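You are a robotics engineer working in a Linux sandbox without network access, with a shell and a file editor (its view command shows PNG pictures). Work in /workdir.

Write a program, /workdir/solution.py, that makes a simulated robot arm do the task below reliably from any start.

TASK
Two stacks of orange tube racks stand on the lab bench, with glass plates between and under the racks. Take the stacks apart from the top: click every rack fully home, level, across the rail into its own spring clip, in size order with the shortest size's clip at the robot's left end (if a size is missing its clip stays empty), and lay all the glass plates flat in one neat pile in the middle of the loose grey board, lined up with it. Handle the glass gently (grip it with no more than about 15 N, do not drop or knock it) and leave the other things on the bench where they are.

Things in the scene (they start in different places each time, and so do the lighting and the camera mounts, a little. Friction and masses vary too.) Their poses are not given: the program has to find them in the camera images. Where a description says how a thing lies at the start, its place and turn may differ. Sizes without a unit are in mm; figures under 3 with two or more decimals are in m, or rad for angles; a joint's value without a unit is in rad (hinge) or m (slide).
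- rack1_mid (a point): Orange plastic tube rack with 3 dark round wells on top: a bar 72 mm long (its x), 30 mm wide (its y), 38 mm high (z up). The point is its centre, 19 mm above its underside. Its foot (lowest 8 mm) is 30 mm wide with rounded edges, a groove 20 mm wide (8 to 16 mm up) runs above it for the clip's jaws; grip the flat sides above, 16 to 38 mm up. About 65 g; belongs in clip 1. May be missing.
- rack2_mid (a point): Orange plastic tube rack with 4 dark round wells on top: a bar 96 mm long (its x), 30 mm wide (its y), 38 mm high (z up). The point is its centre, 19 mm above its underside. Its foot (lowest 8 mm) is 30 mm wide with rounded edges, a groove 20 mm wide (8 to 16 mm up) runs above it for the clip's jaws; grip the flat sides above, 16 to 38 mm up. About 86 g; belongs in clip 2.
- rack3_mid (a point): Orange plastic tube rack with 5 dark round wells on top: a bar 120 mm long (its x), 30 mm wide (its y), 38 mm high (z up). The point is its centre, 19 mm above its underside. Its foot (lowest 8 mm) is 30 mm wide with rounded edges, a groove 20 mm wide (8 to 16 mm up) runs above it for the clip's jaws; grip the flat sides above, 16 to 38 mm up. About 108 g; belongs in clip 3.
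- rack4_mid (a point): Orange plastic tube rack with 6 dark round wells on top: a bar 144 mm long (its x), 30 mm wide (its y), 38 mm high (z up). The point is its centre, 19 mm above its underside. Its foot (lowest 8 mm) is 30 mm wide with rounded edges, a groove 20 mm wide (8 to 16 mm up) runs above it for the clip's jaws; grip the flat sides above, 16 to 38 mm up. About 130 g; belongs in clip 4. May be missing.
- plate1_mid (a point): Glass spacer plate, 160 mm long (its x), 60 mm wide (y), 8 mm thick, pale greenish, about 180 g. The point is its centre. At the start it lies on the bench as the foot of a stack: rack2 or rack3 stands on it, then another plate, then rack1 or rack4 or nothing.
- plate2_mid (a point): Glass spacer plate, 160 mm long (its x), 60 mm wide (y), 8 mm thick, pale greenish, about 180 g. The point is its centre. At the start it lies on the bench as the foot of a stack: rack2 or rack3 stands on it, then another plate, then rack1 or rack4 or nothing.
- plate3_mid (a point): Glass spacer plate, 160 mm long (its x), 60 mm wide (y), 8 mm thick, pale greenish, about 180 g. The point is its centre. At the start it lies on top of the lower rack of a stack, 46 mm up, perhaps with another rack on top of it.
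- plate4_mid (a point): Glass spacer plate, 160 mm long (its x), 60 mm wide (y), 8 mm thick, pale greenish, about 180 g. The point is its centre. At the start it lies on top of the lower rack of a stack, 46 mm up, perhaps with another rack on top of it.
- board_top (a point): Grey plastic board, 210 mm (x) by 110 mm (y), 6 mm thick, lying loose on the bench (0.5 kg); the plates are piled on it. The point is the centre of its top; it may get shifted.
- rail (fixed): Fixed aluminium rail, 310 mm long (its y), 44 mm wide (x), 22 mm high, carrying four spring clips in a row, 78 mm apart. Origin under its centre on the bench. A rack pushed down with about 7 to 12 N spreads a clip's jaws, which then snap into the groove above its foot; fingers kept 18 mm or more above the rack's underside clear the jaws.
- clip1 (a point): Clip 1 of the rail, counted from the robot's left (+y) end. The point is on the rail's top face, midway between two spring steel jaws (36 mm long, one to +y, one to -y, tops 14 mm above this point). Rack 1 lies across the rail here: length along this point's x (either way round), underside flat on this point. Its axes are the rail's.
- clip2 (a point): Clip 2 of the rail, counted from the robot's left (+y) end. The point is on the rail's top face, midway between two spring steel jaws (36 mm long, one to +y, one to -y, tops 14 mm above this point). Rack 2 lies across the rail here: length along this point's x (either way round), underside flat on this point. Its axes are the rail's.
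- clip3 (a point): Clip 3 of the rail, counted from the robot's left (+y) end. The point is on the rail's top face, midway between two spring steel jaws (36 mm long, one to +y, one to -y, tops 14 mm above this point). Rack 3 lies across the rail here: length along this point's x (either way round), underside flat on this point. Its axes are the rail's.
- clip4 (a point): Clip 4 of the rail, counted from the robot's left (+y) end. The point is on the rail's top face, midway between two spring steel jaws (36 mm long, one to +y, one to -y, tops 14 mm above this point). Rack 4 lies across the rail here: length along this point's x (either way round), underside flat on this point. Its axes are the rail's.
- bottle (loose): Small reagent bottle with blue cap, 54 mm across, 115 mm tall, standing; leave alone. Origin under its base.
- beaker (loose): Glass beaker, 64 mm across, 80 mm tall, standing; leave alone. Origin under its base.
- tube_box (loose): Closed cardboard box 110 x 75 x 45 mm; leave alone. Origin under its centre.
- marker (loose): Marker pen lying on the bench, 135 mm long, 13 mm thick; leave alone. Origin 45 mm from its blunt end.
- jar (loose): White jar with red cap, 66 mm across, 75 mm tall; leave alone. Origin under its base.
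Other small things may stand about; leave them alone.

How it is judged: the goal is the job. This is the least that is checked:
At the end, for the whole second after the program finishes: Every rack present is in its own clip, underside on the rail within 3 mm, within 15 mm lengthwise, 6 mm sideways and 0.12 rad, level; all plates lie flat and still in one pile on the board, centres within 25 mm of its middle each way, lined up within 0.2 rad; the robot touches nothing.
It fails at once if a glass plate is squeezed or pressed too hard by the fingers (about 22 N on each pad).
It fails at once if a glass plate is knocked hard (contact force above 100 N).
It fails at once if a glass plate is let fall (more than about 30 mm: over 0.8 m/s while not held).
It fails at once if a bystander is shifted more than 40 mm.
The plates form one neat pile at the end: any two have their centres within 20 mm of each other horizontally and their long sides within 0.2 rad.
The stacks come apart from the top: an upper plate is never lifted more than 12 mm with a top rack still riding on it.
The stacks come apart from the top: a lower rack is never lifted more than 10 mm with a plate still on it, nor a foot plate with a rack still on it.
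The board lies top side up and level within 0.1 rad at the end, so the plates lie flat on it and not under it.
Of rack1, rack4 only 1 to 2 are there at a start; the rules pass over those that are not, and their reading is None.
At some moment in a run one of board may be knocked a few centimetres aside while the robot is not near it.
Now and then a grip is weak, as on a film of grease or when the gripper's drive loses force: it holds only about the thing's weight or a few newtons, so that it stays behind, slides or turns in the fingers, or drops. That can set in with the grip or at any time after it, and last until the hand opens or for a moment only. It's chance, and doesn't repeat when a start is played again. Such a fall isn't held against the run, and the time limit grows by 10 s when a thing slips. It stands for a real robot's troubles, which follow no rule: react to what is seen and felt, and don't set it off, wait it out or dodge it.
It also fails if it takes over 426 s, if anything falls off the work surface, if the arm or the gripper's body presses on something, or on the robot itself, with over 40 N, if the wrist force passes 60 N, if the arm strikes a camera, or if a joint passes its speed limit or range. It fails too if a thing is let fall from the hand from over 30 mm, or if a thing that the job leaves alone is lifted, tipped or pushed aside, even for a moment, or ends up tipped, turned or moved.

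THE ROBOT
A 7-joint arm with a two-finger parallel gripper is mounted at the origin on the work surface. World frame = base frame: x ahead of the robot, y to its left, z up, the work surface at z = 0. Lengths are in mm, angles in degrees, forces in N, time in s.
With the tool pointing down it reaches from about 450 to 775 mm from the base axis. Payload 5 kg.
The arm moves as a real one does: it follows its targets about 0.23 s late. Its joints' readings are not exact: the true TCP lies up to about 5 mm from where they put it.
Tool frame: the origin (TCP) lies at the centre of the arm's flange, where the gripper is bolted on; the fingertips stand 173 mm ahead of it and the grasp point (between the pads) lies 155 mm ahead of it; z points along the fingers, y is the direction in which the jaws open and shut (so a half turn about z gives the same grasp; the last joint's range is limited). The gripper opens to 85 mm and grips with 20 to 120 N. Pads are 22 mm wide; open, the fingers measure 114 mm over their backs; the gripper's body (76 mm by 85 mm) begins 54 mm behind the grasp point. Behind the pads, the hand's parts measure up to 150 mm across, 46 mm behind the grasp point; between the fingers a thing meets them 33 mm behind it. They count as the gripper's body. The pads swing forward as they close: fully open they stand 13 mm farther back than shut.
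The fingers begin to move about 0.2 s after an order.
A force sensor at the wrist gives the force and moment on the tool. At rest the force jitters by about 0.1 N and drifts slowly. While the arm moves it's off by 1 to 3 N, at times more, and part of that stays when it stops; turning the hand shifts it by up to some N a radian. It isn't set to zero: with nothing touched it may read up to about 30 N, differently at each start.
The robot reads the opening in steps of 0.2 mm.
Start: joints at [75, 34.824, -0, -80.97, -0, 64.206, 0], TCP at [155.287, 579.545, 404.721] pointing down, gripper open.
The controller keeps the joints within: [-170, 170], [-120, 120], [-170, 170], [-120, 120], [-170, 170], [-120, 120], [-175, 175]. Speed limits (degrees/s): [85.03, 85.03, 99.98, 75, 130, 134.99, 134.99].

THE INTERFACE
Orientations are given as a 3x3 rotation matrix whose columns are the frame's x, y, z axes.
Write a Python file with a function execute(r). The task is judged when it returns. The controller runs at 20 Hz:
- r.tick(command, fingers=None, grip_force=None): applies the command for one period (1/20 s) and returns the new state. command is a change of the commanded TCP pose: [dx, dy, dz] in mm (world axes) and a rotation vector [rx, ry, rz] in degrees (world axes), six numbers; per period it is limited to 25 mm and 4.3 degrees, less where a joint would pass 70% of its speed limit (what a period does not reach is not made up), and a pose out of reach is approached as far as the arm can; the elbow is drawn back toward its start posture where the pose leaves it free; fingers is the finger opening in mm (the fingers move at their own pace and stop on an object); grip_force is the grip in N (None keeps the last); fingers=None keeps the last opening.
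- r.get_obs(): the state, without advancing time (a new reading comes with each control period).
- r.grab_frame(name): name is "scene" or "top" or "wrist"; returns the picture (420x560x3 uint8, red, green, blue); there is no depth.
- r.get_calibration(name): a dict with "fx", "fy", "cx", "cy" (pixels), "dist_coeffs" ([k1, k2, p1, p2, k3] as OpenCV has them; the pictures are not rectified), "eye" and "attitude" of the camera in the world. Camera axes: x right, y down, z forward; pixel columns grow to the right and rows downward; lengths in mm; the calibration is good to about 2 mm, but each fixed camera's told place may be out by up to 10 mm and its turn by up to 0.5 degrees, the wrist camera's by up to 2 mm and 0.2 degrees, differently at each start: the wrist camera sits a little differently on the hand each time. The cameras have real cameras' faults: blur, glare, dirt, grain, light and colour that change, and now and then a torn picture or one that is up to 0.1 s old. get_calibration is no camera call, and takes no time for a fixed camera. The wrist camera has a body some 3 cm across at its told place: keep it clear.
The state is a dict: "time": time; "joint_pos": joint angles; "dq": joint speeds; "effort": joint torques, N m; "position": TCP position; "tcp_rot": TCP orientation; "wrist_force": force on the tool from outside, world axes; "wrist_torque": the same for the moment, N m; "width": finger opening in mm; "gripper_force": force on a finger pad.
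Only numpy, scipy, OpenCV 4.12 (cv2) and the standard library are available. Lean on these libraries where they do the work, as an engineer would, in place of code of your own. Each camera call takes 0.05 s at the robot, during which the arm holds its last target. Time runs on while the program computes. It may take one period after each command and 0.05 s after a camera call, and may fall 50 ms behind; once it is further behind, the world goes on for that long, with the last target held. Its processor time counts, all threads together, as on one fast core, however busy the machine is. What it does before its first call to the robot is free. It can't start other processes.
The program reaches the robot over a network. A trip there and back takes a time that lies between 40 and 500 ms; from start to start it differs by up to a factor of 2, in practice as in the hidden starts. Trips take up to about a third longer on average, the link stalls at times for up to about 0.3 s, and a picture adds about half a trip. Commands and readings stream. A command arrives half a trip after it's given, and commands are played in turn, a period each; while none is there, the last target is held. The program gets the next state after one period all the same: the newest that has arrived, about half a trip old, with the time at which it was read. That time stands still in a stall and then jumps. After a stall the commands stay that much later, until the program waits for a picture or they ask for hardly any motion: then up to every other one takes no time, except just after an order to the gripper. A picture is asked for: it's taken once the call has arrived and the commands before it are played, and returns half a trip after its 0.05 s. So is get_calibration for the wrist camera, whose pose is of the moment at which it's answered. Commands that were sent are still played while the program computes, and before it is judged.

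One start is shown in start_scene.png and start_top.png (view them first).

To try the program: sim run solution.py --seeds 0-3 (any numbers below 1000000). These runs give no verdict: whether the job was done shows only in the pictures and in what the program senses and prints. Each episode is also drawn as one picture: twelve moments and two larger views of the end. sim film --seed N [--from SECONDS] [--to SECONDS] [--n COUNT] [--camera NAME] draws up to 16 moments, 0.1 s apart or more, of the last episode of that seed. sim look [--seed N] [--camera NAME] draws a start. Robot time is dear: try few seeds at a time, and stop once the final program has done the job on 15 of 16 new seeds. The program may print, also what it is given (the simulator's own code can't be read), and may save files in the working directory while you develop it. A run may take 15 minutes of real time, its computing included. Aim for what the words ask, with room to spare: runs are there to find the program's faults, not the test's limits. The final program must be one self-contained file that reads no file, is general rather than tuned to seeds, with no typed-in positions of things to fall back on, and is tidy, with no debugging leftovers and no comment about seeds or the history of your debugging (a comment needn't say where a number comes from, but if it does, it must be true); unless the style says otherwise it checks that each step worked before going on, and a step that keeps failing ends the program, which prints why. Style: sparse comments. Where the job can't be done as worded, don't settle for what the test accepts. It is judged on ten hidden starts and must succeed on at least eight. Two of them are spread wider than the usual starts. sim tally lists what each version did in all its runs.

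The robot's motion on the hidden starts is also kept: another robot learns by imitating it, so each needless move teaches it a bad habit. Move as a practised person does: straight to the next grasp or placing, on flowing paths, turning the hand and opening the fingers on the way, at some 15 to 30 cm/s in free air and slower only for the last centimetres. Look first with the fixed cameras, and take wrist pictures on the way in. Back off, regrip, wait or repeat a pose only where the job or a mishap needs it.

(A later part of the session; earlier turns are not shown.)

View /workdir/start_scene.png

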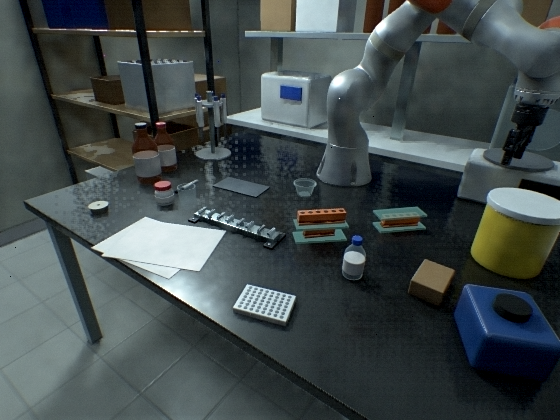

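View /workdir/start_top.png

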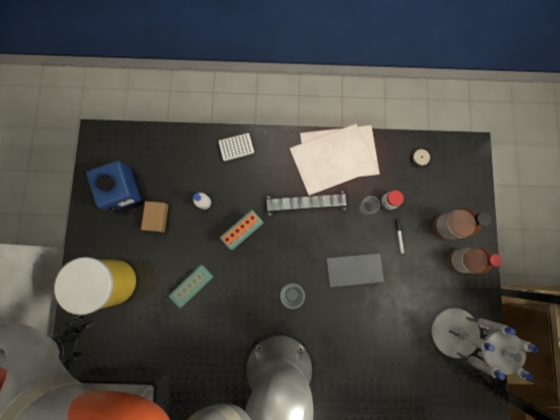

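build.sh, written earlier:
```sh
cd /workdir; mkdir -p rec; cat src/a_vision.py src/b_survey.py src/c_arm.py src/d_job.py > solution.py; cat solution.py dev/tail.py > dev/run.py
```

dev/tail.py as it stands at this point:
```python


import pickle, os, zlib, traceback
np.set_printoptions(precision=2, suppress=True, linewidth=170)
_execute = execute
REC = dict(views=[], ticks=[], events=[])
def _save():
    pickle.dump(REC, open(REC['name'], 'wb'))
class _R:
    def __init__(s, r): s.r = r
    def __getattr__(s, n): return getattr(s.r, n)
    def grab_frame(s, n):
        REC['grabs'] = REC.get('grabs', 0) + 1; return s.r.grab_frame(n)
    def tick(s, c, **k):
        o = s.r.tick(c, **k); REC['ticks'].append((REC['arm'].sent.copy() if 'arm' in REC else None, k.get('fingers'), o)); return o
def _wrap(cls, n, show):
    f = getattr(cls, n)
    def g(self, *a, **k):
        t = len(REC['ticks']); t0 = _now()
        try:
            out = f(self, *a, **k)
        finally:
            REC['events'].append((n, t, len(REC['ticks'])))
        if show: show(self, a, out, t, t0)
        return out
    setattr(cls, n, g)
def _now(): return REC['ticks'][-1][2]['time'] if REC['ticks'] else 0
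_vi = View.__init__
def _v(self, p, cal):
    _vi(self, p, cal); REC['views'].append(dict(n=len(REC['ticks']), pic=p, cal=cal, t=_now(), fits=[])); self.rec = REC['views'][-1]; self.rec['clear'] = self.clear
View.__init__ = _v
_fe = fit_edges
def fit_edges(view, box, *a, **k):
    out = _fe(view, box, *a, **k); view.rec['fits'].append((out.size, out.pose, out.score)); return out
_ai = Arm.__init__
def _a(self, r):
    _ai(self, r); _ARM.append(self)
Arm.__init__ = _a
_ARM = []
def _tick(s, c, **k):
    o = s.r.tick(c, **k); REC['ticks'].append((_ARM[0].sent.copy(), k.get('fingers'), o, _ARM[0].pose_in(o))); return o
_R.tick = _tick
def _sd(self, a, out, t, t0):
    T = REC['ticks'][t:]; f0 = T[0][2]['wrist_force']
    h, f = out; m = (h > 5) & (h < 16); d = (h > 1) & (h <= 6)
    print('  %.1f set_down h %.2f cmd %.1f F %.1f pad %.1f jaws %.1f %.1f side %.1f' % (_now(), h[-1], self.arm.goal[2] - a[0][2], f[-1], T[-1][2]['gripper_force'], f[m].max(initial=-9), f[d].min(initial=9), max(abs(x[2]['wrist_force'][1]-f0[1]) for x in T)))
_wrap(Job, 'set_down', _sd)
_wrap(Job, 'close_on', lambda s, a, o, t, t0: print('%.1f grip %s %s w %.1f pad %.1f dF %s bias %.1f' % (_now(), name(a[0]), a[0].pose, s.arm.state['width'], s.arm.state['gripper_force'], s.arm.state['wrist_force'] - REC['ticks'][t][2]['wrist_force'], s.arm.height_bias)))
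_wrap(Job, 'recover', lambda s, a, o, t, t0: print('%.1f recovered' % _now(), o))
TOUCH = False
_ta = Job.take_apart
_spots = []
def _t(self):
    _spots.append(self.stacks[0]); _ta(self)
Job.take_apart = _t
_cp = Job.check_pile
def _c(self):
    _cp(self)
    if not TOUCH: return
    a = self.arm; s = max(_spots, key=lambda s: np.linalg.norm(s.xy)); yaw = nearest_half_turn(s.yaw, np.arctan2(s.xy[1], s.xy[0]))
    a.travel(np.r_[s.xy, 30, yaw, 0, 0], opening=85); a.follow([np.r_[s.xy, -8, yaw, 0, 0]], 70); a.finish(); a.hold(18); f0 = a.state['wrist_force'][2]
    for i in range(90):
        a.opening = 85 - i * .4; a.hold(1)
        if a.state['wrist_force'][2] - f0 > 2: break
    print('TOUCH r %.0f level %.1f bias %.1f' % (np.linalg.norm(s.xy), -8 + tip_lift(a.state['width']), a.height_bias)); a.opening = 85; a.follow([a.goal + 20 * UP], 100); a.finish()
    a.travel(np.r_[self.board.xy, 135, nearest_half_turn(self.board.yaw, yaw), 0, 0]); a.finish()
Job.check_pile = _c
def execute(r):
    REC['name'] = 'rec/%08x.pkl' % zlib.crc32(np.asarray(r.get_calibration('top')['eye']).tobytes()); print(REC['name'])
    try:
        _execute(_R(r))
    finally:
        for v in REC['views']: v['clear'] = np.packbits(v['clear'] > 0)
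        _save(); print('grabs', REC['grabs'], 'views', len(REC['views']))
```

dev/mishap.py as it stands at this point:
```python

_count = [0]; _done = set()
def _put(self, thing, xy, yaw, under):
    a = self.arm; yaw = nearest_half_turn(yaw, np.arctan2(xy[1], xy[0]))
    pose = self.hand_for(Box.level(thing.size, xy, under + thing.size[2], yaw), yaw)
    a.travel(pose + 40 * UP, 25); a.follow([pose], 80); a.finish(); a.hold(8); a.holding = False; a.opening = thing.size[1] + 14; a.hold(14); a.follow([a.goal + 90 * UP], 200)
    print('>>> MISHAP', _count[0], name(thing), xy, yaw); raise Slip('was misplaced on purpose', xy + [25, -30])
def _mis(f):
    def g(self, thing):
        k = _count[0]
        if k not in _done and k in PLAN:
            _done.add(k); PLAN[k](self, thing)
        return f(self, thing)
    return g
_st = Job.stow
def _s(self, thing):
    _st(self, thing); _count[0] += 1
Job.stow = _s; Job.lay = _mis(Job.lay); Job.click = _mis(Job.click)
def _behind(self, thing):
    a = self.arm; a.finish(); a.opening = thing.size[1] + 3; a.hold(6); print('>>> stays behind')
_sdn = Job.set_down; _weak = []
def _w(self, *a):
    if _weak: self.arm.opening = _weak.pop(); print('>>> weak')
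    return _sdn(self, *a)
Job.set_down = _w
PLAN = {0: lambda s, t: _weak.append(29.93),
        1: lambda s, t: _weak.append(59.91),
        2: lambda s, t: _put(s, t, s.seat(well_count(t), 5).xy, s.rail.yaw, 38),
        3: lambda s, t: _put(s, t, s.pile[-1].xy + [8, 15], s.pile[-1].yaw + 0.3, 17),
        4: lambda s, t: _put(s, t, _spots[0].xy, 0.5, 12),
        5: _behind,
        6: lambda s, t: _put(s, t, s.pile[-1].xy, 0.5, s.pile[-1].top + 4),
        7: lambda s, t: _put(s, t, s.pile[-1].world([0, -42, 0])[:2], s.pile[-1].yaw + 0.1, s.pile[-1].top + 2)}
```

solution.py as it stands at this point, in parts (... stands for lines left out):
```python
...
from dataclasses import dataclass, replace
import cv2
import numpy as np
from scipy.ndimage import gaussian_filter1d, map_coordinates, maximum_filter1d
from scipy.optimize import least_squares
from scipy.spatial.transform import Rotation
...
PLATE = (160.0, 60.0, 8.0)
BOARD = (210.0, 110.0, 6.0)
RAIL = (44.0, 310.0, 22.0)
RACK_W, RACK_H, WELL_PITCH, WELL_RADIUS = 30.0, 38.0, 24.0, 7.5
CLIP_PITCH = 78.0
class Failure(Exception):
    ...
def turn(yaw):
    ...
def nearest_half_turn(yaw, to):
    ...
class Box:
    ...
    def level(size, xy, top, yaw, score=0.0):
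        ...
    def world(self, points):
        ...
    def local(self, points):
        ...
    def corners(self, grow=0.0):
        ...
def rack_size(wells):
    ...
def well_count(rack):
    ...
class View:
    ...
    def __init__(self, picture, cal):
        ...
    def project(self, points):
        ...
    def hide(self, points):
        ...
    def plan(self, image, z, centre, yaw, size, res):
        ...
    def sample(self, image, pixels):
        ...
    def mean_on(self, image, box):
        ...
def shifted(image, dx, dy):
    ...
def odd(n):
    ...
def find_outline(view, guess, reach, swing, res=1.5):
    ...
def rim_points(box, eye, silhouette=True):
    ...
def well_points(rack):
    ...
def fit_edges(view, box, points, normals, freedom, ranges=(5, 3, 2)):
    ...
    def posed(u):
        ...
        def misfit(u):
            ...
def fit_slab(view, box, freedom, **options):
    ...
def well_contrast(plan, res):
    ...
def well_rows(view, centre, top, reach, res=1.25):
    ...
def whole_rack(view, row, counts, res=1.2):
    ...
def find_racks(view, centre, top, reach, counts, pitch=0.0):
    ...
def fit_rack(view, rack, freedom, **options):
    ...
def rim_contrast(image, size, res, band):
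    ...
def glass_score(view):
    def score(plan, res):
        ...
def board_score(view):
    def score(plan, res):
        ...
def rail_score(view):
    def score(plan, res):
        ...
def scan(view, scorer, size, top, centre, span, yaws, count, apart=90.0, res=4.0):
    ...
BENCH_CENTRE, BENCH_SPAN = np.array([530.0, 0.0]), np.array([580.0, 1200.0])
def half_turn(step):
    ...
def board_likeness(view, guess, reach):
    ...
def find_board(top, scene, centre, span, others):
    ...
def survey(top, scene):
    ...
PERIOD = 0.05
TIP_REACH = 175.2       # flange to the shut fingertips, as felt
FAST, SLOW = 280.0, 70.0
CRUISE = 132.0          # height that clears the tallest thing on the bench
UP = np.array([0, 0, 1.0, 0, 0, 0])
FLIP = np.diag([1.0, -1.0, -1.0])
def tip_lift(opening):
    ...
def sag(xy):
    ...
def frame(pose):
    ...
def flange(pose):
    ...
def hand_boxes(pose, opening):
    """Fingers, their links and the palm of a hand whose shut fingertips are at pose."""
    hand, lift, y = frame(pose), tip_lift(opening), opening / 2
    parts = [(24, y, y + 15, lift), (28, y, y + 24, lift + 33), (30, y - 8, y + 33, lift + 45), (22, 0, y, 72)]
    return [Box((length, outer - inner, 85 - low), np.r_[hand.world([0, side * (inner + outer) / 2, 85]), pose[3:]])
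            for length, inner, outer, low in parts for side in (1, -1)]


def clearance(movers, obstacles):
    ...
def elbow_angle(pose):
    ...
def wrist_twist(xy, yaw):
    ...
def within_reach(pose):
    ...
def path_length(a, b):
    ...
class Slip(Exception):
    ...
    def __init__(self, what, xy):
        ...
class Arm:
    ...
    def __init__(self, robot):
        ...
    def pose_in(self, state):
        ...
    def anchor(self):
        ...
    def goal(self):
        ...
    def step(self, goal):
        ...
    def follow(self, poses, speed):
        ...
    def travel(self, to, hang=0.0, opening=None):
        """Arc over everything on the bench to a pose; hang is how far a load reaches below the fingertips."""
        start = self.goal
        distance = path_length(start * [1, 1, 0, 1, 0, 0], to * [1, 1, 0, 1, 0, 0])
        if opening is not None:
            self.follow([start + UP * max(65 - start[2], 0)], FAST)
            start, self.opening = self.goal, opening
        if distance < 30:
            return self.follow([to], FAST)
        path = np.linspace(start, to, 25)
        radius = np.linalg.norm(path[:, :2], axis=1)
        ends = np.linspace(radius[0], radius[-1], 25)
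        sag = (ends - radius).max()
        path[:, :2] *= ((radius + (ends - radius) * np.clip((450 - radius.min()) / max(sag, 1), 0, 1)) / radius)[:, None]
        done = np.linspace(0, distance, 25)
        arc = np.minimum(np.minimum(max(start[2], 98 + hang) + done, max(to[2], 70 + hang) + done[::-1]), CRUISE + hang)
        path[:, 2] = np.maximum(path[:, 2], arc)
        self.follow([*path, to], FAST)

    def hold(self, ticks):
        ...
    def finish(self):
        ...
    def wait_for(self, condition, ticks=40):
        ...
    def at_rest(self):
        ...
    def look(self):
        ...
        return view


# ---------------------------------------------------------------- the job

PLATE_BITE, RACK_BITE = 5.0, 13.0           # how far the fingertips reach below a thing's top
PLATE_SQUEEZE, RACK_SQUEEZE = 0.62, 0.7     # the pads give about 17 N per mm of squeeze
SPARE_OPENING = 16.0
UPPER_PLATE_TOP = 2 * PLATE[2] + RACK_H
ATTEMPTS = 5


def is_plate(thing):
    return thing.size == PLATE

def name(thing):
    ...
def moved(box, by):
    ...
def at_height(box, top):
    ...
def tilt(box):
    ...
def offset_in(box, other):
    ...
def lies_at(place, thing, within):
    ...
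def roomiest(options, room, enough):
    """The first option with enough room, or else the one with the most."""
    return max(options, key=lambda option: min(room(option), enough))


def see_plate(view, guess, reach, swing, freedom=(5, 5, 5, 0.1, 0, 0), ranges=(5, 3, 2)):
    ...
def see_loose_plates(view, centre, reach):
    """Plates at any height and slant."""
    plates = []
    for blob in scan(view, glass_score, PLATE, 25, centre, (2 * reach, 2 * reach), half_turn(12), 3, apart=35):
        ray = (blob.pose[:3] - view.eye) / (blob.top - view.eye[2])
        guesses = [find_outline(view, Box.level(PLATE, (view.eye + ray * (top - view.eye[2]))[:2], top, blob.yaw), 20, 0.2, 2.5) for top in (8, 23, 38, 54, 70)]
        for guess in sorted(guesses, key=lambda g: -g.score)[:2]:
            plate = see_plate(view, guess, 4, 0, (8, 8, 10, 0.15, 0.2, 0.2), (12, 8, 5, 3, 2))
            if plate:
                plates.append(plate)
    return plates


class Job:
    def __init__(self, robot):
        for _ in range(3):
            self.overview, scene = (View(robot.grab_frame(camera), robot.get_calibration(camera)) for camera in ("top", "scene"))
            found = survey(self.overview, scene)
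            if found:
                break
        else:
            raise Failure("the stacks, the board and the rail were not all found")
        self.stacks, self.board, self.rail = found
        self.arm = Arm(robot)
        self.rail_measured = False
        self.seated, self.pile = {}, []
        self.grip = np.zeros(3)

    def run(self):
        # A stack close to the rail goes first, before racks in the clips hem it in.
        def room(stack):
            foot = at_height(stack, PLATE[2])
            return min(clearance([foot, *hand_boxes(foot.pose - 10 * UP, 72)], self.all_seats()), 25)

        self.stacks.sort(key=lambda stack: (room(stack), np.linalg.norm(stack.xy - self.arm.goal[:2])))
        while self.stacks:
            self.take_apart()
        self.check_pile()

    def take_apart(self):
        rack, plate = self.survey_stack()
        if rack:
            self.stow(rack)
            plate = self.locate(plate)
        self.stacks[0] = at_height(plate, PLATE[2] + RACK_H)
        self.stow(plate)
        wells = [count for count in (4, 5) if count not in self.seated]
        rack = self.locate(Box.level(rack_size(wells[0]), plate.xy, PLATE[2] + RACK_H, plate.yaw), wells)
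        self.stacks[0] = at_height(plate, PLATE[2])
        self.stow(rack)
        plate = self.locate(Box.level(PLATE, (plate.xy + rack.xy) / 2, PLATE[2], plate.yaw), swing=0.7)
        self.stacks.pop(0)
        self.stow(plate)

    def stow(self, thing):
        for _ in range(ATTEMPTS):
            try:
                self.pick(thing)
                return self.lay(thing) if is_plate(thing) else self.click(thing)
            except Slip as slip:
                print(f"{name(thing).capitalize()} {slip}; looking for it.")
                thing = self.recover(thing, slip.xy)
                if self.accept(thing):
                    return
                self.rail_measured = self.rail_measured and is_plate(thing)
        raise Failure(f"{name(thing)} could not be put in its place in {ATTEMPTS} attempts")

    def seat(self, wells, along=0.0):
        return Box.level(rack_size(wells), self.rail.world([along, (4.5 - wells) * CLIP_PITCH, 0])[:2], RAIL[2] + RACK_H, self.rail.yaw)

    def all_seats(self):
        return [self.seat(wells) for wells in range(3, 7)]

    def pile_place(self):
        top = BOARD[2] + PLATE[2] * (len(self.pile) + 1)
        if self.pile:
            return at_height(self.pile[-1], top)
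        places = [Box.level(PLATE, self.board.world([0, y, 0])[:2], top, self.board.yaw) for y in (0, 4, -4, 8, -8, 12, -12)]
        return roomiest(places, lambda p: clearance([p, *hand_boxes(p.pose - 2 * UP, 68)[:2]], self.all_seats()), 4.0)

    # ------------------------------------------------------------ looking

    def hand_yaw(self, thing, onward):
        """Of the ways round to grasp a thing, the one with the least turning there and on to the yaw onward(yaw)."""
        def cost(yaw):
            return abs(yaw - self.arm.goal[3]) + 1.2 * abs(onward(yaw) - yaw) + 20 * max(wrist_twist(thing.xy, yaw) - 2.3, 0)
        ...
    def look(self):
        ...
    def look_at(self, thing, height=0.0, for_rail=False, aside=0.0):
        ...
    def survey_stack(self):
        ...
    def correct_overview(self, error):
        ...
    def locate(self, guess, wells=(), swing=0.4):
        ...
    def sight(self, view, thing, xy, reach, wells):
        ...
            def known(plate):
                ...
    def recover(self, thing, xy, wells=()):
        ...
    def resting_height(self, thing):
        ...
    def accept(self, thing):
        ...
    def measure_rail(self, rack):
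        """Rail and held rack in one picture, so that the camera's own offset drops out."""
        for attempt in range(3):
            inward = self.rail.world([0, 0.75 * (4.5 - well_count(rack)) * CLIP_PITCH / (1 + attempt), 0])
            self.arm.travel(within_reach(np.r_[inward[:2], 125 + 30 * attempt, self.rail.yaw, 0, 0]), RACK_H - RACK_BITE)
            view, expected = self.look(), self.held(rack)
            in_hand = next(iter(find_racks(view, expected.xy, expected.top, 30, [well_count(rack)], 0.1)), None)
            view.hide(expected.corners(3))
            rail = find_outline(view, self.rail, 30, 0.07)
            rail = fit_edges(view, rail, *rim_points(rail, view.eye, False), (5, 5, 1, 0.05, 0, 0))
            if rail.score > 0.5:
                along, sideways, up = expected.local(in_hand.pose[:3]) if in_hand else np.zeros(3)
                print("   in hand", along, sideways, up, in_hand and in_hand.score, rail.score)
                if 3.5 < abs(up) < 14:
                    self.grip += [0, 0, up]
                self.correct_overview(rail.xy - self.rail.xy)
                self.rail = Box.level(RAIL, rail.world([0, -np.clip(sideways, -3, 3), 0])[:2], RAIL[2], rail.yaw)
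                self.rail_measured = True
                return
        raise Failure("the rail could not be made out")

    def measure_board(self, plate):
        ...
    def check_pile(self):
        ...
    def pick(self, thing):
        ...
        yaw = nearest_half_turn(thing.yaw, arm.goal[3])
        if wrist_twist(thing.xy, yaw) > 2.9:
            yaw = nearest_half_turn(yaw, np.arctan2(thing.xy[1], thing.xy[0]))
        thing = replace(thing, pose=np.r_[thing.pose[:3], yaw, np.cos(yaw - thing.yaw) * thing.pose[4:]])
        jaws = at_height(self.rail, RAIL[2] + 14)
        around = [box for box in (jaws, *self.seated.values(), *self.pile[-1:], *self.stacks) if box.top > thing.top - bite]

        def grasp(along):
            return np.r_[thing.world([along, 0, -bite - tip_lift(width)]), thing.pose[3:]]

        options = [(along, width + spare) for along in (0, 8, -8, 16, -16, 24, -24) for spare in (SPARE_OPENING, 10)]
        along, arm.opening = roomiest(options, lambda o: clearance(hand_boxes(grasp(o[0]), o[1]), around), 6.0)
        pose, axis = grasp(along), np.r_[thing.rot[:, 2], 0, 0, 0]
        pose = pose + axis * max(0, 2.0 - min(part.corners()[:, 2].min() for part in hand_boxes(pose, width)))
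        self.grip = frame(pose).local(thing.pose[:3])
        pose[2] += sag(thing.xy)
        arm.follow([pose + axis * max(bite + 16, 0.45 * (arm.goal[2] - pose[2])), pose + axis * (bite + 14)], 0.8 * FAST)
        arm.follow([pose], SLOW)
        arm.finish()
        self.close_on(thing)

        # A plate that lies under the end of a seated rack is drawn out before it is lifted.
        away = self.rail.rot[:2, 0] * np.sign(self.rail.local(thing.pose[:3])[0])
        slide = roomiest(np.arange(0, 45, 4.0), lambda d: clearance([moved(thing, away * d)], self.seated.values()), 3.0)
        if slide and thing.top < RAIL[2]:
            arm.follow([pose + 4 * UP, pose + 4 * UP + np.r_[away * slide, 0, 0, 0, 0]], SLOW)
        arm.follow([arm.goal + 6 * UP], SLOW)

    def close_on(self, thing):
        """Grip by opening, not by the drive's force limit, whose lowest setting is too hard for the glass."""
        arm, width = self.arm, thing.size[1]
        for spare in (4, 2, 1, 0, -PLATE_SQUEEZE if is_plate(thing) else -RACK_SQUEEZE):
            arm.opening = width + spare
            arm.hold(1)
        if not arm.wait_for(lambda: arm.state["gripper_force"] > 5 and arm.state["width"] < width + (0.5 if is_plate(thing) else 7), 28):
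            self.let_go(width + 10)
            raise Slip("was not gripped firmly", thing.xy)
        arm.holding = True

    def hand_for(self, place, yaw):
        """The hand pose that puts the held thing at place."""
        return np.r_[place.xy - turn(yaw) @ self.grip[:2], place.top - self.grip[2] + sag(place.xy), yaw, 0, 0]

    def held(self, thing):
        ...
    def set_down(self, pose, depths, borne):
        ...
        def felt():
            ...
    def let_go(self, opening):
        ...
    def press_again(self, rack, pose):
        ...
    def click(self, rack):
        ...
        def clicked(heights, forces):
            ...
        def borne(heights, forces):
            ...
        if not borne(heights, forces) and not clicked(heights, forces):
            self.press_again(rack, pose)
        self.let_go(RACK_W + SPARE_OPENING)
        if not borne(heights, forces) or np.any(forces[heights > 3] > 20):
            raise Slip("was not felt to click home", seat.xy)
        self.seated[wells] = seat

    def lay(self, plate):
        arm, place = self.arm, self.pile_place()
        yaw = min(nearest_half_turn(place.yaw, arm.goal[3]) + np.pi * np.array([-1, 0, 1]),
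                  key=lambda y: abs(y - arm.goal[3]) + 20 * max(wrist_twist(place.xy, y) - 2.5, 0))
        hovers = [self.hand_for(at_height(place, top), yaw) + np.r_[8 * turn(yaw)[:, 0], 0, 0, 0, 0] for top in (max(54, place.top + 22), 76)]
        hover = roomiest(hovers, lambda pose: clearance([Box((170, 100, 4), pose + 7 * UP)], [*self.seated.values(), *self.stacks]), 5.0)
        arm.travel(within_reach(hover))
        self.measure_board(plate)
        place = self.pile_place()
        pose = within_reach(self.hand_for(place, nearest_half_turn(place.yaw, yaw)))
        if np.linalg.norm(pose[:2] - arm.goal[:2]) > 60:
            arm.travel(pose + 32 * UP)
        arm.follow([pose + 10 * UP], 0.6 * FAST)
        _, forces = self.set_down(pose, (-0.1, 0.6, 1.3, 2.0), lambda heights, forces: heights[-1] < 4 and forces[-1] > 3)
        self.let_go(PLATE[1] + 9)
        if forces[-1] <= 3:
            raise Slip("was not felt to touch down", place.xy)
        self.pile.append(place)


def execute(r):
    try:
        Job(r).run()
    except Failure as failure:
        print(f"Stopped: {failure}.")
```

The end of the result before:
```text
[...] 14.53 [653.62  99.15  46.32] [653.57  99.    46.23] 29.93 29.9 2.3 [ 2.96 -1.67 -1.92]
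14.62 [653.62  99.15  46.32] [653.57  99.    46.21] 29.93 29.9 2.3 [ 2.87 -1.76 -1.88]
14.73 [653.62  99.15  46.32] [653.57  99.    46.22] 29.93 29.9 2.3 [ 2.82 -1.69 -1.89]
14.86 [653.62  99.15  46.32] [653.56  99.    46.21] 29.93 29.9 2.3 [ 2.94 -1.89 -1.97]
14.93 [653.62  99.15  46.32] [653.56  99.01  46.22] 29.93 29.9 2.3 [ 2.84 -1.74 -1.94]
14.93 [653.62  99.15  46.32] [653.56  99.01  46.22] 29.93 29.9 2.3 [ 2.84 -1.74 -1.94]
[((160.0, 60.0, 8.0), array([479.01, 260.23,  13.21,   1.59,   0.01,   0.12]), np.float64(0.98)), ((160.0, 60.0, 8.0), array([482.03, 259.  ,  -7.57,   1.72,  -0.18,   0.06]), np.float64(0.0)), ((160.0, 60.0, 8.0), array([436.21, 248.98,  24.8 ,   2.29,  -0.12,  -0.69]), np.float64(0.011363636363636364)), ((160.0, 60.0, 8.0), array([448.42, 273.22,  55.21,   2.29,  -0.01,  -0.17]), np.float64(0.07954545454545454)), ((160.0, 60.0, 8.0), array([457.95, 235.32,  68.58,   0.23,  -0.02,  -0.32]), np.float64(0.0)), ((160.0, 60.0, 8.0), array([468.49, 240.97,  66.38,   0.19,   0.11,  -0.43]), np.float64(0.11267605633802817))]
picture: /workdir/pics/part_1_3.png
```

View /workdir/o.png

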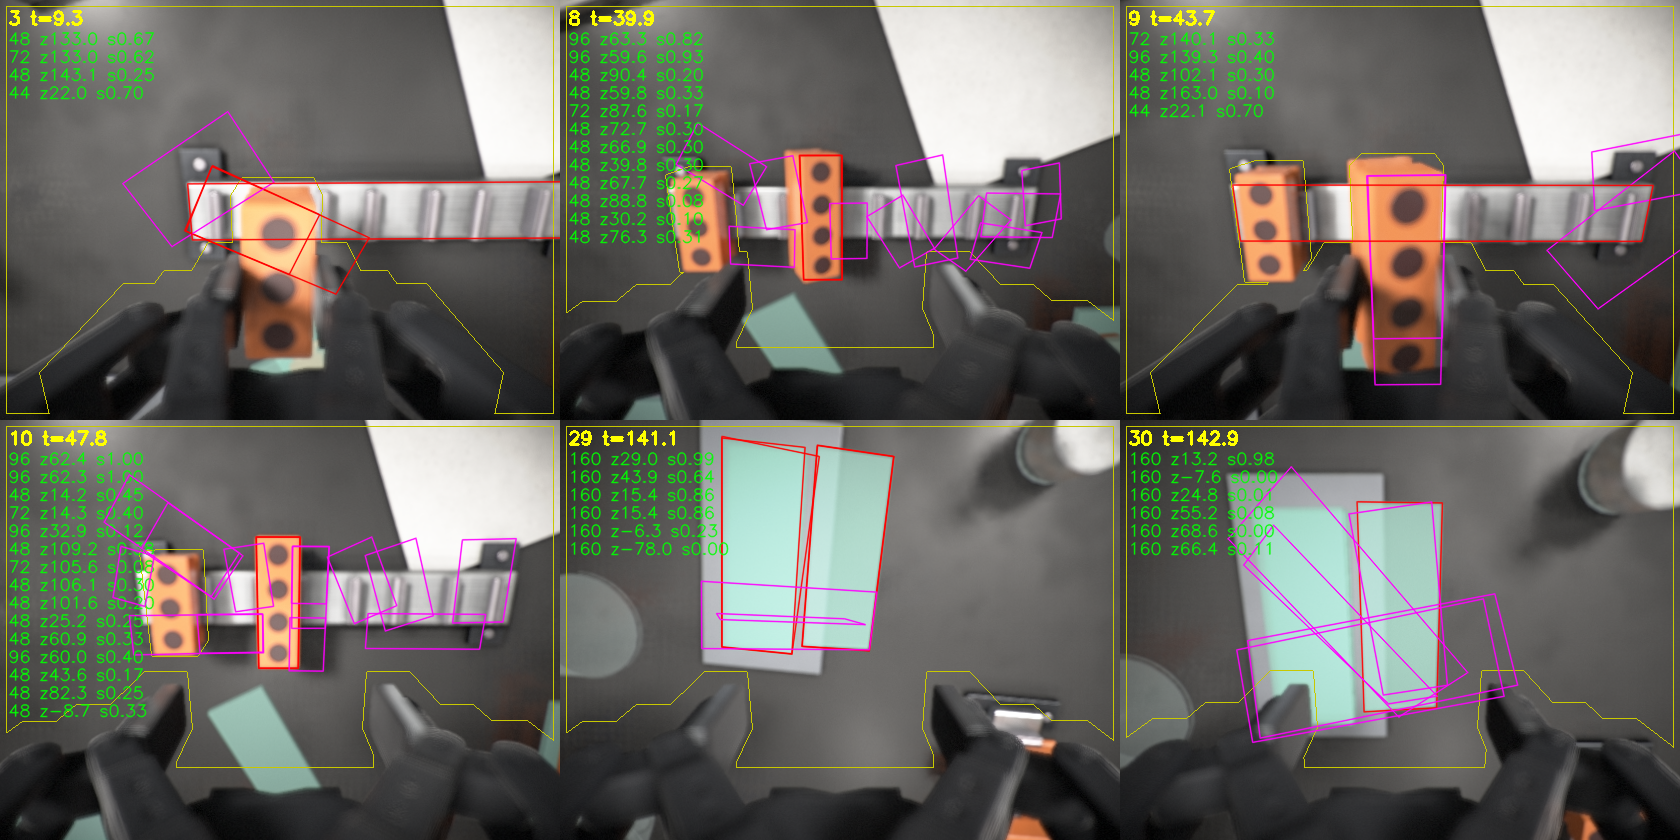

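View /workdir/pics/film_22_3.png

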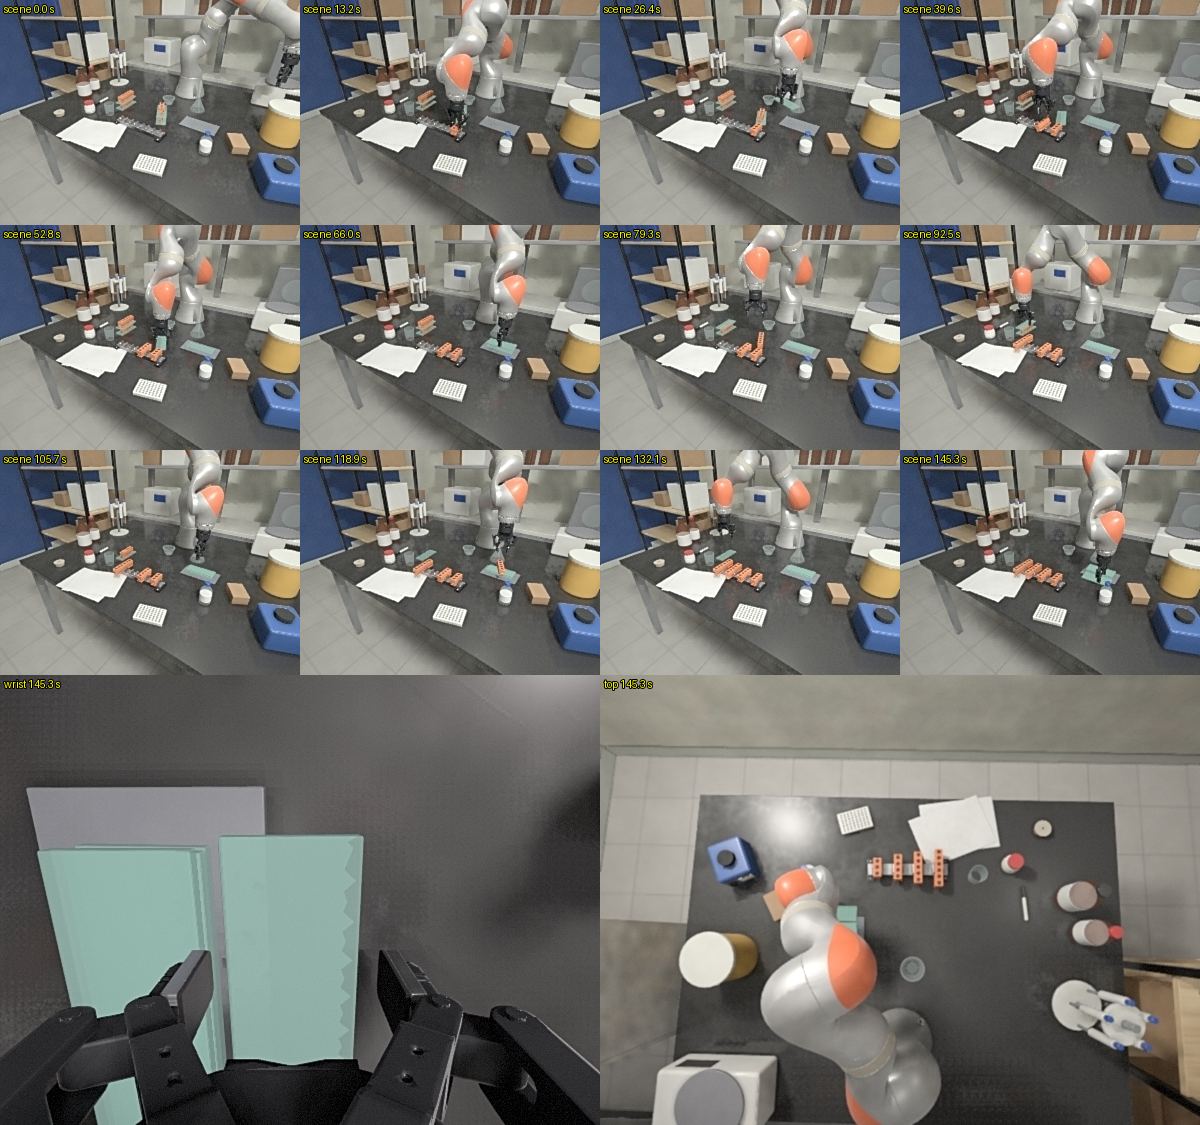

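```bash
cd /workdir; python - <<'E'
exec(open('dev/ed.py').read())
sub(C,"(30, y - 8, y + 33, lift + 45)","(30, 0.55 * y + 4, y + 33, lift + 45)")
sub(C,"max(65 - start[2], 0)","max(85 - start[2], 0)")
sub(D,"in_hand = next(iter(find_racks(view, expected.xy, expected.top, 30, [well_count(rack)], 0.1)), None)","in_hand = fit_rack(view, expected, (5, 3, 6, 0.02, 0.05, 0), ranges=(12, 8, 4, 2))")
sub(D,"along, sideways, up = expected.local(in_hand.pose[:3]) if in_hand else np.zeros(3)","along, sideways, up = expected.local(in_hand.pose[:3]) if in_hand.score > 0.6 else np.zeros(3)")
sub(D,"if 3.5 < abs(up) < 14:","if abs(up) > 5:")
between(D,"        places = [Box.level(PLATE, self.board.world","    # ------------------------------------------------------------ looking",'''        middle = Box.level(PLATE, self.board.xy, top, self.board.yaw)
        return roomiest(self.off_the_rail(middle, 12), lambda place: clearance([place], self.all_seats()), 12.0)

    def off_the_rail(self, box, most):
        """The box, and copies moved ever farther from the rail."""
        away = self.rail.rot[:2, 0] * np.sign(self.rail.local(box.pose[:3])[0])
        return [moved(box, away * distance) for distance in range(0, most + 1, 3)]

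    def room_to_lay(self, place, yaw):
        return clearance([place, *hand_boxes(self.hand_for(place, yaw), RELEASE_OPENING)], self.seated.values())

    def yaw_to_lay(self, yaw):
        return min(nearest_half_turn(self.board.yaw, yaw) + np.pi * np.array([-1, 0, 1]),
                   key=lambda y: abs(y - yaw) + 20 * max(wrist_twist(self.board.xy, y) - 2.5, 0))

''')
sub(D,"SPARE_OPENING = 16.0\n","SPARE_OPENING, RELEASE_OPENING = 16.0, PLATE[1] + 6\n")
between(D,"        def grasp(along):\n","    def close_on(",'''        def grasp(along):
            pose = np.r_[thing.world([along, 0, -bite - tip_lift(width)]), thing.pose[3:]]
            return pose + axis * max(0, 2.0 - min(part.corners()[:, 2].min() for part in hand_boxes(pose, width)[:2]))

        def room_here(option):
            return clearance(hand_boxes(grasp(option[0]), option[1]), around)

        def room(option):
            if not is_plate(thing) or room_here(option) < 2:
                return room_here(option)
            self.grip = frame(grasp(option[0])).local(thing.pose[:3])
            return min(room_here(option), max(self.room_to_lay(self.pile_place(), self.yaw_to_lay(yaw)), 2))

        axis = np.r_[thing.rot[:, 2], 0, 0, 0]
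        option = roomiest([(along, width + spare) for along in (0, 8, -8, 16, -16, 24, -24) for spare in (SPARE_OPENING, 10)], room, 5.0)
        if room_here(option) < -1:
            raise Failure(f"there is no room for the fingers beside {name(thing)}")
        pose, arm.opening = grasp(option[0]), option[1]
        self.grip = frame(pose).local(thing.pose[:3])
        pose[2] += sag(thing.xy)
        arm.follow([pose + axis * max(bite + 16, 0.45 * (arm.goal[2] - pose[2])), pose + axis * (bite + 14)], 0.8 * FAST)
        arm.follow([pose], SLOW)
        arm.finish()
        self.close_on(thing)

        # A plate that lies under the end of a seated rack is drawn out before it is lifted.
        free = roomiest(self.off_the_rail(thing, 45), lambda box: clearance([box], self.seated.values()), 3.0)
        if thing.top < RAIL[2] and np.any(free.xy != thing.xy):
            arm.follow([pose + 4 * UP, pose + 4 * UP + free.pose - thing.pose], SLOW)
        arm.follow([arm.goal + 6 * UP], SLOW)

''')
sub(D,'''    return max(options, key=lambda option: min(room(option), enough))''','''    return next((option for option in options if room(option) >= enough), None) or max(options, key=room)''')
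between(D,"    def lay(self, plate):","def execute(",'''    def lay(self, plate):
        arm, place = self.arm, self.pile_place()
        yaw = self.yaw_to_lay(arm.goal[3])
        crowded = clearance([replace(place, size=(260, 210, 8))], [*self.seated.values(), *self.stacks]) < 0
        hover = Box.level(PLATE, place.xy + 8 * turn(yaw)[:, 0], 76 if crowded else max(54, place.top + 22), yaw)
        arm.travel(within_reach(self.hand_for(hover, yaw)))
        self.measure_board(plate)
        place = self.pile_place()
        yaw = nearest_half_turn(place.yaw, yaw)
        spot = roomiest(self.off_the_rail(place, 24), lambda box: self.room_to_lay(box, yaw), 2.0)
        if self.room_to_lay(spot, yaw) < -1:
            raise Failure("the board lies too close to the racks to lay a plate on it")
        pose = within_reach(self.hand_for(spot, yaw))
        if crowded or np.linalg.norm(pose[:2] - arm.goal[:2]) > 60:
            arm.travel(np.r_[pose[:2], 62, pose[3:]])
        arm.follow([pose + 10 * UP], 0.6 * FAST)
        _, forces = self.set_down(pose, (0.0, 0.7, 1.4, 2.0), lambda heights, forces: heights[-1] < 4 and forces[-1] > 3)
        self.let_go(RELEASE_OPENING)
        if forces[-1] <= 3:
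            raise Slip("was not felt to touch down", spot.xy)
        if np.linalg.norm(spot.xy - place.xy) > 10:
            raise Slip("needs another grip to fit in beside the racks", spot.xy)
        self.pile.append(place)


''')
sub(T,"def _sd(self","_wrap(Job, 'pick', lambda s, a, o, t, t0: print('     along', s.grip) if abs(s.grip[0]) > 1 else None)\ndef _sd(self")
s=open('dev/mishap.py').read(); i=s.index('PLAN = {')
s=s[:i].replace("print('>>> weak')","self.arm.holding = False; print('>>> weak')")+'''PLAN = {0: lambda s, t: _weak.append(30.15),
        3: lambda s, t: _put(s, t, s.pile[-1].world([95, 5, 0])[:2], s.pile[-1].yaw + 0.1, s.pile[-1].top + 2),
        6: lambda s, t: _put(s, t, s.pile[-1].world([-100, 0, 0])[:2], s.pile[-1].yaw - 0.2, s.pile[-1].top + 2)}
'''
open('dev/mishap.py','w').write(s)
E
sh dev/build.sh; cat dev/run.py dev/mishap.py > dev/run_m.py; (sim run dev/run_m.py --seeds 17; sim run dev/run.py --seeds 86,47) | grep -v "^final"
```

```text
seed 17: stopped at 11.56 s: the force at the wrist passed 60 N (11.56 s, 0.67 s of it while the program computed)
  peaks (forces smoothed over 0.04 s; joint_speed as a share of its limit): {'wrist_N': 65.36, 'joint_speed': 0.37}
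  printed:
    rec/dc3ec18d.pkl
    6.5 grip rack 1 [387.55 294.51  92.     1.72  -0.    -0.  ] w 29.6 pad 14.9 dF [-1.16 -1.28  6.64] bias 2.2
       in hand -0.2630963261964633 -0.004444818886436056 3.0306652465328625 0.9444444444444444 0.6785714285714286
    >>> weak
    grabs 4 views 4
seed 17 drawn, picture: /workdir/pics/film_23_17.png
1 run
seed 86: ran (102.44 s, 1.67 s of it while the program computed)
  peaks (forces smoothed over 0.04 s; joint_speed as a share of its limit): {'wrist_N': 27.89, 'joint_speed': 0.48}
  printed:
    rec/c11d09cc.pkl
    7.3 grip rack 4 [454.74 392.61  92.     2.3    0.     0.  ] w 29.8 pad 8.1 dF [-0.62 -0.03  8.99] bias 1.7
       in hand 0.09228421736602846 0.17785648862663553 2.2704879848570556 0.7560975609756098 0.8064516129032258
      14.3 set_down h 0.54 cmd 0.2 F 6.2 pad 15.6 jaws 6.0 -2.9 side 1.4
    21.2 grip a plate [454.9  400.44  54.    -1.15  -0.    -0.  ] w 59.7 pad 10.6 dF [-1.66 -1.27  6.37] bias 2.7
         along [24.   -0.   10.22]
       board 1.0 [ 23.89 -22.38   0.01]
      27.8 set_down h 0.03 cmd 0.0 F 3.1 pad 11.4 jaws -0.4 -0.3 side 1.2
    34.6 grip rack 3 [456.01 399.03  46.    -0.79  -0.    -0.  ] w 29.8 pad 8.2 dF [-0.96 -0.66  9.09] bias 2.7
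      39.4 set_down h 0.37 cmd 0.2 F 5.0 pad 15.5 jaws 6.3 -2.9 side 2.0
    46.1 grip a plate [456.08 396.01   8.    -1.18  -0.    -0.  ] w 59.7 pad 10.7 dF [-2.59 -1.43  6.81] bias 3.0
         along [ 8.    0.   10.22]
       board 1.0 [ 0.23 -0.77 -0.01]
      52.6 set_down h 0.16 cmd 0.0 F 5.4 pad 11.5 jaws -0.5 -0.8 side 0.5
    58.9 grip rack 1 [644.26 146.61  92.    -1.23  -0.    -0.  ] w 29.6 pad 15.1 dF [-1.51  0.42  5.6 ] bias 1.1
      64.4 set_down h 0.15 cmd -0.6 F 7.8 pad 15.8 jaws 6.3 -2.7 side 3.3
    69.5 grip a plate [648.34 140.11  54.    -0.87  -0.    -0.  ] w 59.7 pad 10.6 dF [-1.06  0.13  5.21] bias 0.7
         along [ 8.    0.   10.22]
       board 1.0 [-0.3  -0.52  0.  ]
      75.3 set_down h 0.02 cmd 0.0 F 3.2 pad 11.4 jaws -0.6 -0.3 side 0.8
    81.5 grip rack 2 [644.11 144.63  46.    -1.15  -0.    -0.  ] w 29.6 pad 14.8 dF [-1.04 -0.27  5.22] bias 0.7
      87.0 set_down h 0.28 cmd -0.6 F 5.0 pad 15.5 jaws 6.3 -3.2 side 2.7
    92.7 grip a plate [646.87 140.62   8.    -0.84  -0.    -0.  ] w 59.8 pad 5.3 dF [0.06 0.47 6.11] bias 0.3
         along [ 8.   -0.   10.22]
       board 0.9285714285714286 [ 0.12 -0.11 -0.  ]
      98.4 set_down h 0.16 cmd 0.0 F 4.6 pad 11.5 jaws -0.3 -0.7 side 0.8
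    final Box(size=(160.0, 60.0, 8.0), pose=array([ 430.01, -204.17,   40.74,    1.43,    0.  ,    0.  ]), score=np.float64(0.94)) Box(size=(210.0, 110.0, 6.0), pose=array([ 441.17, -204.22,    7.99,    1.44,    0.  ,    0.  ]), score=np.float64(0.9701492537313433)) [-1.4  11.07 -0.01]
    grabs 16 views 16
seed 47: ran (77.57 s, 1.6 s of it while the program computed)
  peaks (forces smoothed over 0.04 s; joint_speed as a share of its limit): {'wrist_N': 29.16, 'joint_speed': 0.53}
  printed:
    rec/df90ce46.pkl
    7.1 grip a plate [385.   208.41  54.    -0.03   0.     0.  ] w 59.7 pad 10.7 dF [-1.12 -1.87 12.49] bias 2.9
       board 1.0 [-6.58  4.6   0.01]
      12.4 set_down h 0.34 cmd 0.0 F 5.7 pad 11.5 jaws -0.2 -0.8 side 0.5
    18.4 grip rack 3 [384.95 207.86  46.    -0.31  -0.    -0.  ] w 29.8 pad 12.5 dF [-2.15 -0.92 13.98] bias 2.9
       in hand -0.4504918175188524 -0.05954936380498817 -0.4984189192441874 0.6216216216216216 0.7931034482758621
      23.6 set_down h 0.48 cmd 0.2 F 8.5 pad 15.8 jaws 6.4 -3.0 side 4.0
    29.1 grip a plate [388.31 209.94   8.    -0.05   0.     0.  ] w 59.7 pad 8.4 dF [-1.51 -0.85 13.29] bias 1.3
       board 1.0 [ 0.01  0.24 -0.  ]
      34.6 set_down h 0.46 cmd 0.0 F 12.2 pad 11.9 jaws -0.6 -0.6 side 0.9
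    40.5 grip rack 1 [668.35  99.8   92.    -0.05  -0.    -0.  ] w 29.6 pad 13.7 dF [-0.62 -0.08  3.32] bias 0.5
      44.6 set_down h 0.12 cmd -0.6 F 5.3 pad 15.6 jaws 8.8 -3.2 side 6.7
    48.9 grip a plate [671.18 102.69  54.    -0.3   -0.    -0.  ] w 59.7 pad 10.6 dF [-1.49 -0.2   4.84] bias 0.4
       board 1.0 [-3.53 -4.43  0.  ]
      54.1 set_down h 0.17 cmd 0.0 F 5.3 pad 11.6 jaws -0.8 -0.8 side 0.3
    60.0 grip rack 2 [675.94  99.12  46.    -0.03  -0.    -0.  ] w 29.6 pad 15.0 dF [-1.29 -0.02  5.14] bias 0.4
      63.9 set_down h 0.19 cmd -0.6 F 6.3 pad 15.7 jaws 6.8 -2.9 side 6.5
    68.7 grip a plate [671.38 100.99   8.    -0.34  -0.    -0.  ] w 59.8 pad 5.4 dF [-1.35 -0.6   9.38] bias 0.2
       board 1.0 [-0.18  0.02 -0.  ]
      74.0 set_down h 0.23 cmd 0.0 F 3.4 pad 11.4 jaws -0.4 -0.7 side 0.5
    final Box(size=(160.0, 60.0, 8.0), pose=array([ 415.45, -215.85,   38.03,    1.76,    0.  ,    0.  ]), score=np.float64(1.0)) Box(size=(210.0, 110.0, 6.0), pose=array([ 415.65, -216.44,    6.28,    1.76,    0.  ,    0.  ]), score=np.float64(1.0)) [ 0.62  0.08 -0.  ]
    grabs 15 views 15
seed 47 drawn, picture: /workdir/pics/film_25_47.png
seed 86 drawn, picture: /workdir/pics/film_25_86.png
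2 run
```

```bash
cd /workdir; python - <<'E'
import pickle,glob,numpy as np
np.set_printoptions(precision=1,suppress=True,linewidth=170)
T=pickle.load(open('rec/dc3ec18d.pkl','rb'))['ticks']
for t in T[-14:]: print('%.2f'%t[2]['time'],t[0][:3],t[3][:3],t[1],round(t[2]['width'],1),round(t[2]['gripper_force'],1),t[2]['wrist_force'])
for f in ['df90ce46','c11d09cc','3312952a','f9d6c5a6','a47b58aa','71dda8d9']:
    R=pickle.load(open(f'rec/{f}.pkl','rb')); T=R['ticks']; o=[]
    for n,a,b in R['events']:
        if n=='set_down' and T[a][2]['width']<40:
            z=np.array([t[3][2] for t in T[a:b]])-T[b-1][3][2]; F=np.array([t[2]['wrist_force'][1] for t in T[a:b]])
            base=np.median(F[(z>14)&(z<30)]); o.append((round(T[a][0][1]),np.array([np.median(F[(z>l)&(z<h)])-base for l,h in ((7,12),(2,7),(-1,2))])))
    print(f,*o)
E
```

```text
10.73 [671.9  -3.3  80.2] [659.7 -23.2 125. ] 30.15 29.6 14.7 [ 7.6  0.6 -2.8]
10.75 [672.   -3.1  74.6] [659.8 -23.1 124.9] 30.15 29.6 14.7 [ 7.6  0.8 -2.7]
10.80 [672.   -3.1  70.1] [659.9 -23.  124.7] 30.15 29.6 14.7 [ 7.3  0.5 -2.5]
10.88 [672.   -3.1  66.7] [660.7 -21.9 123.1] 30.15 29.6 14.7 [ 7.1 -0.1 -2. ]
10.93 [672.   -3.1  64.1] [661.7 -20.3 120.9] 30.15 29.6 14.7 [ 7.2  0.3 -1.8]
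10.97 [672.   -3.1  62. ] [662.8 -18.5 118. ] 30.15 29.6 14.7 [ 7.6  0.5 -1.7]
11.03 [672.   -3.1  60. ] [664.5 -15.9 113.5] 30.15 29.6 14.7 [ 8.   0.9 -2.1]
11.06 [672.   -3.1  58.1] [665.7 -14.  109.9] 30.15 29.6 14.7 [ 8.3  1.1 -2. ]
11.11 [672.   -3.1  56.1] [667.4 -11.2 103.8] 30.15 29.6 14.7 [ 8.4  1.1 -2.8]
11.16 [672.   -3.1  54.1] [668.8  -8.8  97.4] 30.15 29.6 14.7 [ 8.3  1.2 -2.9]
11.23 [672.   -3.1  52.2] [670.3  -6.3  88.1] 30.15 30.1 0.0 [ 7.6  0.7 -2.7]
11.29 [672.   -3.1  50.4] [671.   -5.1  81.4] 30.15 30.2 0.0 [ 8.5  0.8 -3.2]
11.34 [672.   -3.1  49. ] [671.3  -4.4  76.5] 30.15 30.2 0.0 [ 8.1  0.5 -3. ]
11.40 [672.   -3.1  48. ] [671.6  -3.9  71.7] 30.15 30.2 0.0 [ 7.6  0.3 -3.3]
df90ce46 (-133, array([3.7, 3.1, 2.5])) (22, array([6.8, 6.7, 3.9])) (-55, array([6. , 5.6, 3.4]))
c11d09cc (-243, array([1.5, 1.4, 1.3])) (-165, array([1.5, 1.5, 1.1])) (-9, array([4.3, 4.2, 2.6])) (-87, array([3.2, 2.5, 2. ]))
3312952a (68, array([-2.1, -2.3, -1.9])) (-9, array([-3.7, -4. , -2.2])) (-163, array([-5.8, -5.7, -3.6])) (-85, array([-5. , -5. , -2.9]))
f9d6c5a6 (-154, array([4.4, 4.2, 3.5])) (0, array([6.5, 6. , 4.1])) (77, array([6.7, 6.2, 4.3])) (-78, array([5.2, 5.1, 3.3]))
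a47b58aa (86, array([-1.8, -1.7, -1.3])) (10, array([-2.9, -3.2, -2. ])) (-147, array([-4.8, -4.6, -2.9])) (-70, array([-4.3, -3.6, -2.2]))
71dda8d9 (-19, array([0.9, 0.9, 0.9])) (135, array([3.8, 3.4, 2.1])) (57, array([2. , 2.1, 1.7]))
```

```bash
cd /workdir; python - <<'E'
exec(open('dev/ed.py').read())
sub(D,"self.all_seats()), 12.0)","self.all_seats()), 8.0)")
M='dev/mishap.py'
sub(M,"    if _weak: self.arm.opening","    if _weak: self.arm.follow([a[0] + 14 * UP], 40); self.arm.finish(); self.arm.hold(6); self.arm.opening")
sub(M,"PLAN = {","def _off(s, t):\n    s.rail = moved(s.rail, [0, 4]); print('>>> rail off by 4')\ndef _on(s, t):\n    s.rail = moved(s.rail, [0, -8]); print('>>> rail off by -4')\nPLAN = {2: _off, 5: _on,\n")
E
sh dev/build.sh; cat dev/run.py dev/mishap.py > dev/run_m.py; sim run dev/run_m.py --seeds 17
```

```text
seed 17: stopped at 57.47 s: the force at the wrist passed 60 N (57.47 s, 1.38 s of it while the program computed)
  peaks (forces smoothed over 0.04 s; joint_speed as a share of its limit): {'wrist_N': 63.05, 'joint_speed': 0.48}
  printed:
    rec/dc3ec18d.pkl
    6.5 grip rack 1 [387.54 294.53  92.     1.72   0.     0.  ] w 29.6 pad 14.8 dF [-1.39 -1.1   6.65] bias 2.2
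       in hand -0.2834815378670627 0.012982497943006053 3.1028652069879 0.9444444444444444 0.6785714285714286
    >>> weak
      19.8 set_down h -2.82 cmd -3.0 F 1.8 pad 0.5 jaws 2.1 1.6 side 1.4
    21.4 grip rack 1 [387.54 294.53  92.     1.72   0.     0.  ] w 29.6 pad 16.5 dF [ 0.12 -1.39  0.55] bias 2.2
    Rack 1 was not felt to click home; looking for it.
    23.8 recovered Box(size=(72.0, 30.0, 38.0), pose=array([672.4 ,  -3.75,  64.7 ,   3.12,   0.  ,   0.  ]), score=0.0)
    26.5 grip rack 1 [672.4   -3.75  64.7   -0.03  -0.    -0.  ] w 29.6 pad 13.0 dF [-1.17  0.65  3.74] bias 2.2
       in hand -1.6109507232335953 -0.014152901173727457 -3.2370568532441832 0.9310344827586207 0.6666666666666666
      30.0 set_down h 4.38 cmd 0.2 F 35.8 pad 17.3 jaws 6.4 9.0 side 1.8
    Rack 1 was not felt to click home; looking for it.
    31.5 recovered Box(size=(72.0, 30.0, 38.0), pose=array([670.73,  -3.48,  60.  ,   3.11,   0.  ,   0.  ]), score=0.0)
    37.3 grip a plate [384.3  295.53  54.    -1.36  -0.    -0.  ] w 59.7 pad 10.8 dF [-2.26 -0.74  9.85] bias 3.3
       board 0.0 [-44.35  39.21   0.02]
       board 1.0 [-46.36  39.14   0.02]
      46.4 set_down h 0.23 cmd 0.0 F 6.6 pad 11.6 jaws -0.4 -0.1 side 1.3
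    53.1 grip rack 3 [383.34 293.01  46.    -1.75  -0.    -0.  ] w 29.8 pad 8.3 dF [-1.   -0.97 11.91] bias 3.3
    >>> rail off by 4
    grabs 11 views 11
seed 17 drawn, picture: /workdir/pics/film_26_17.png
1 run
```

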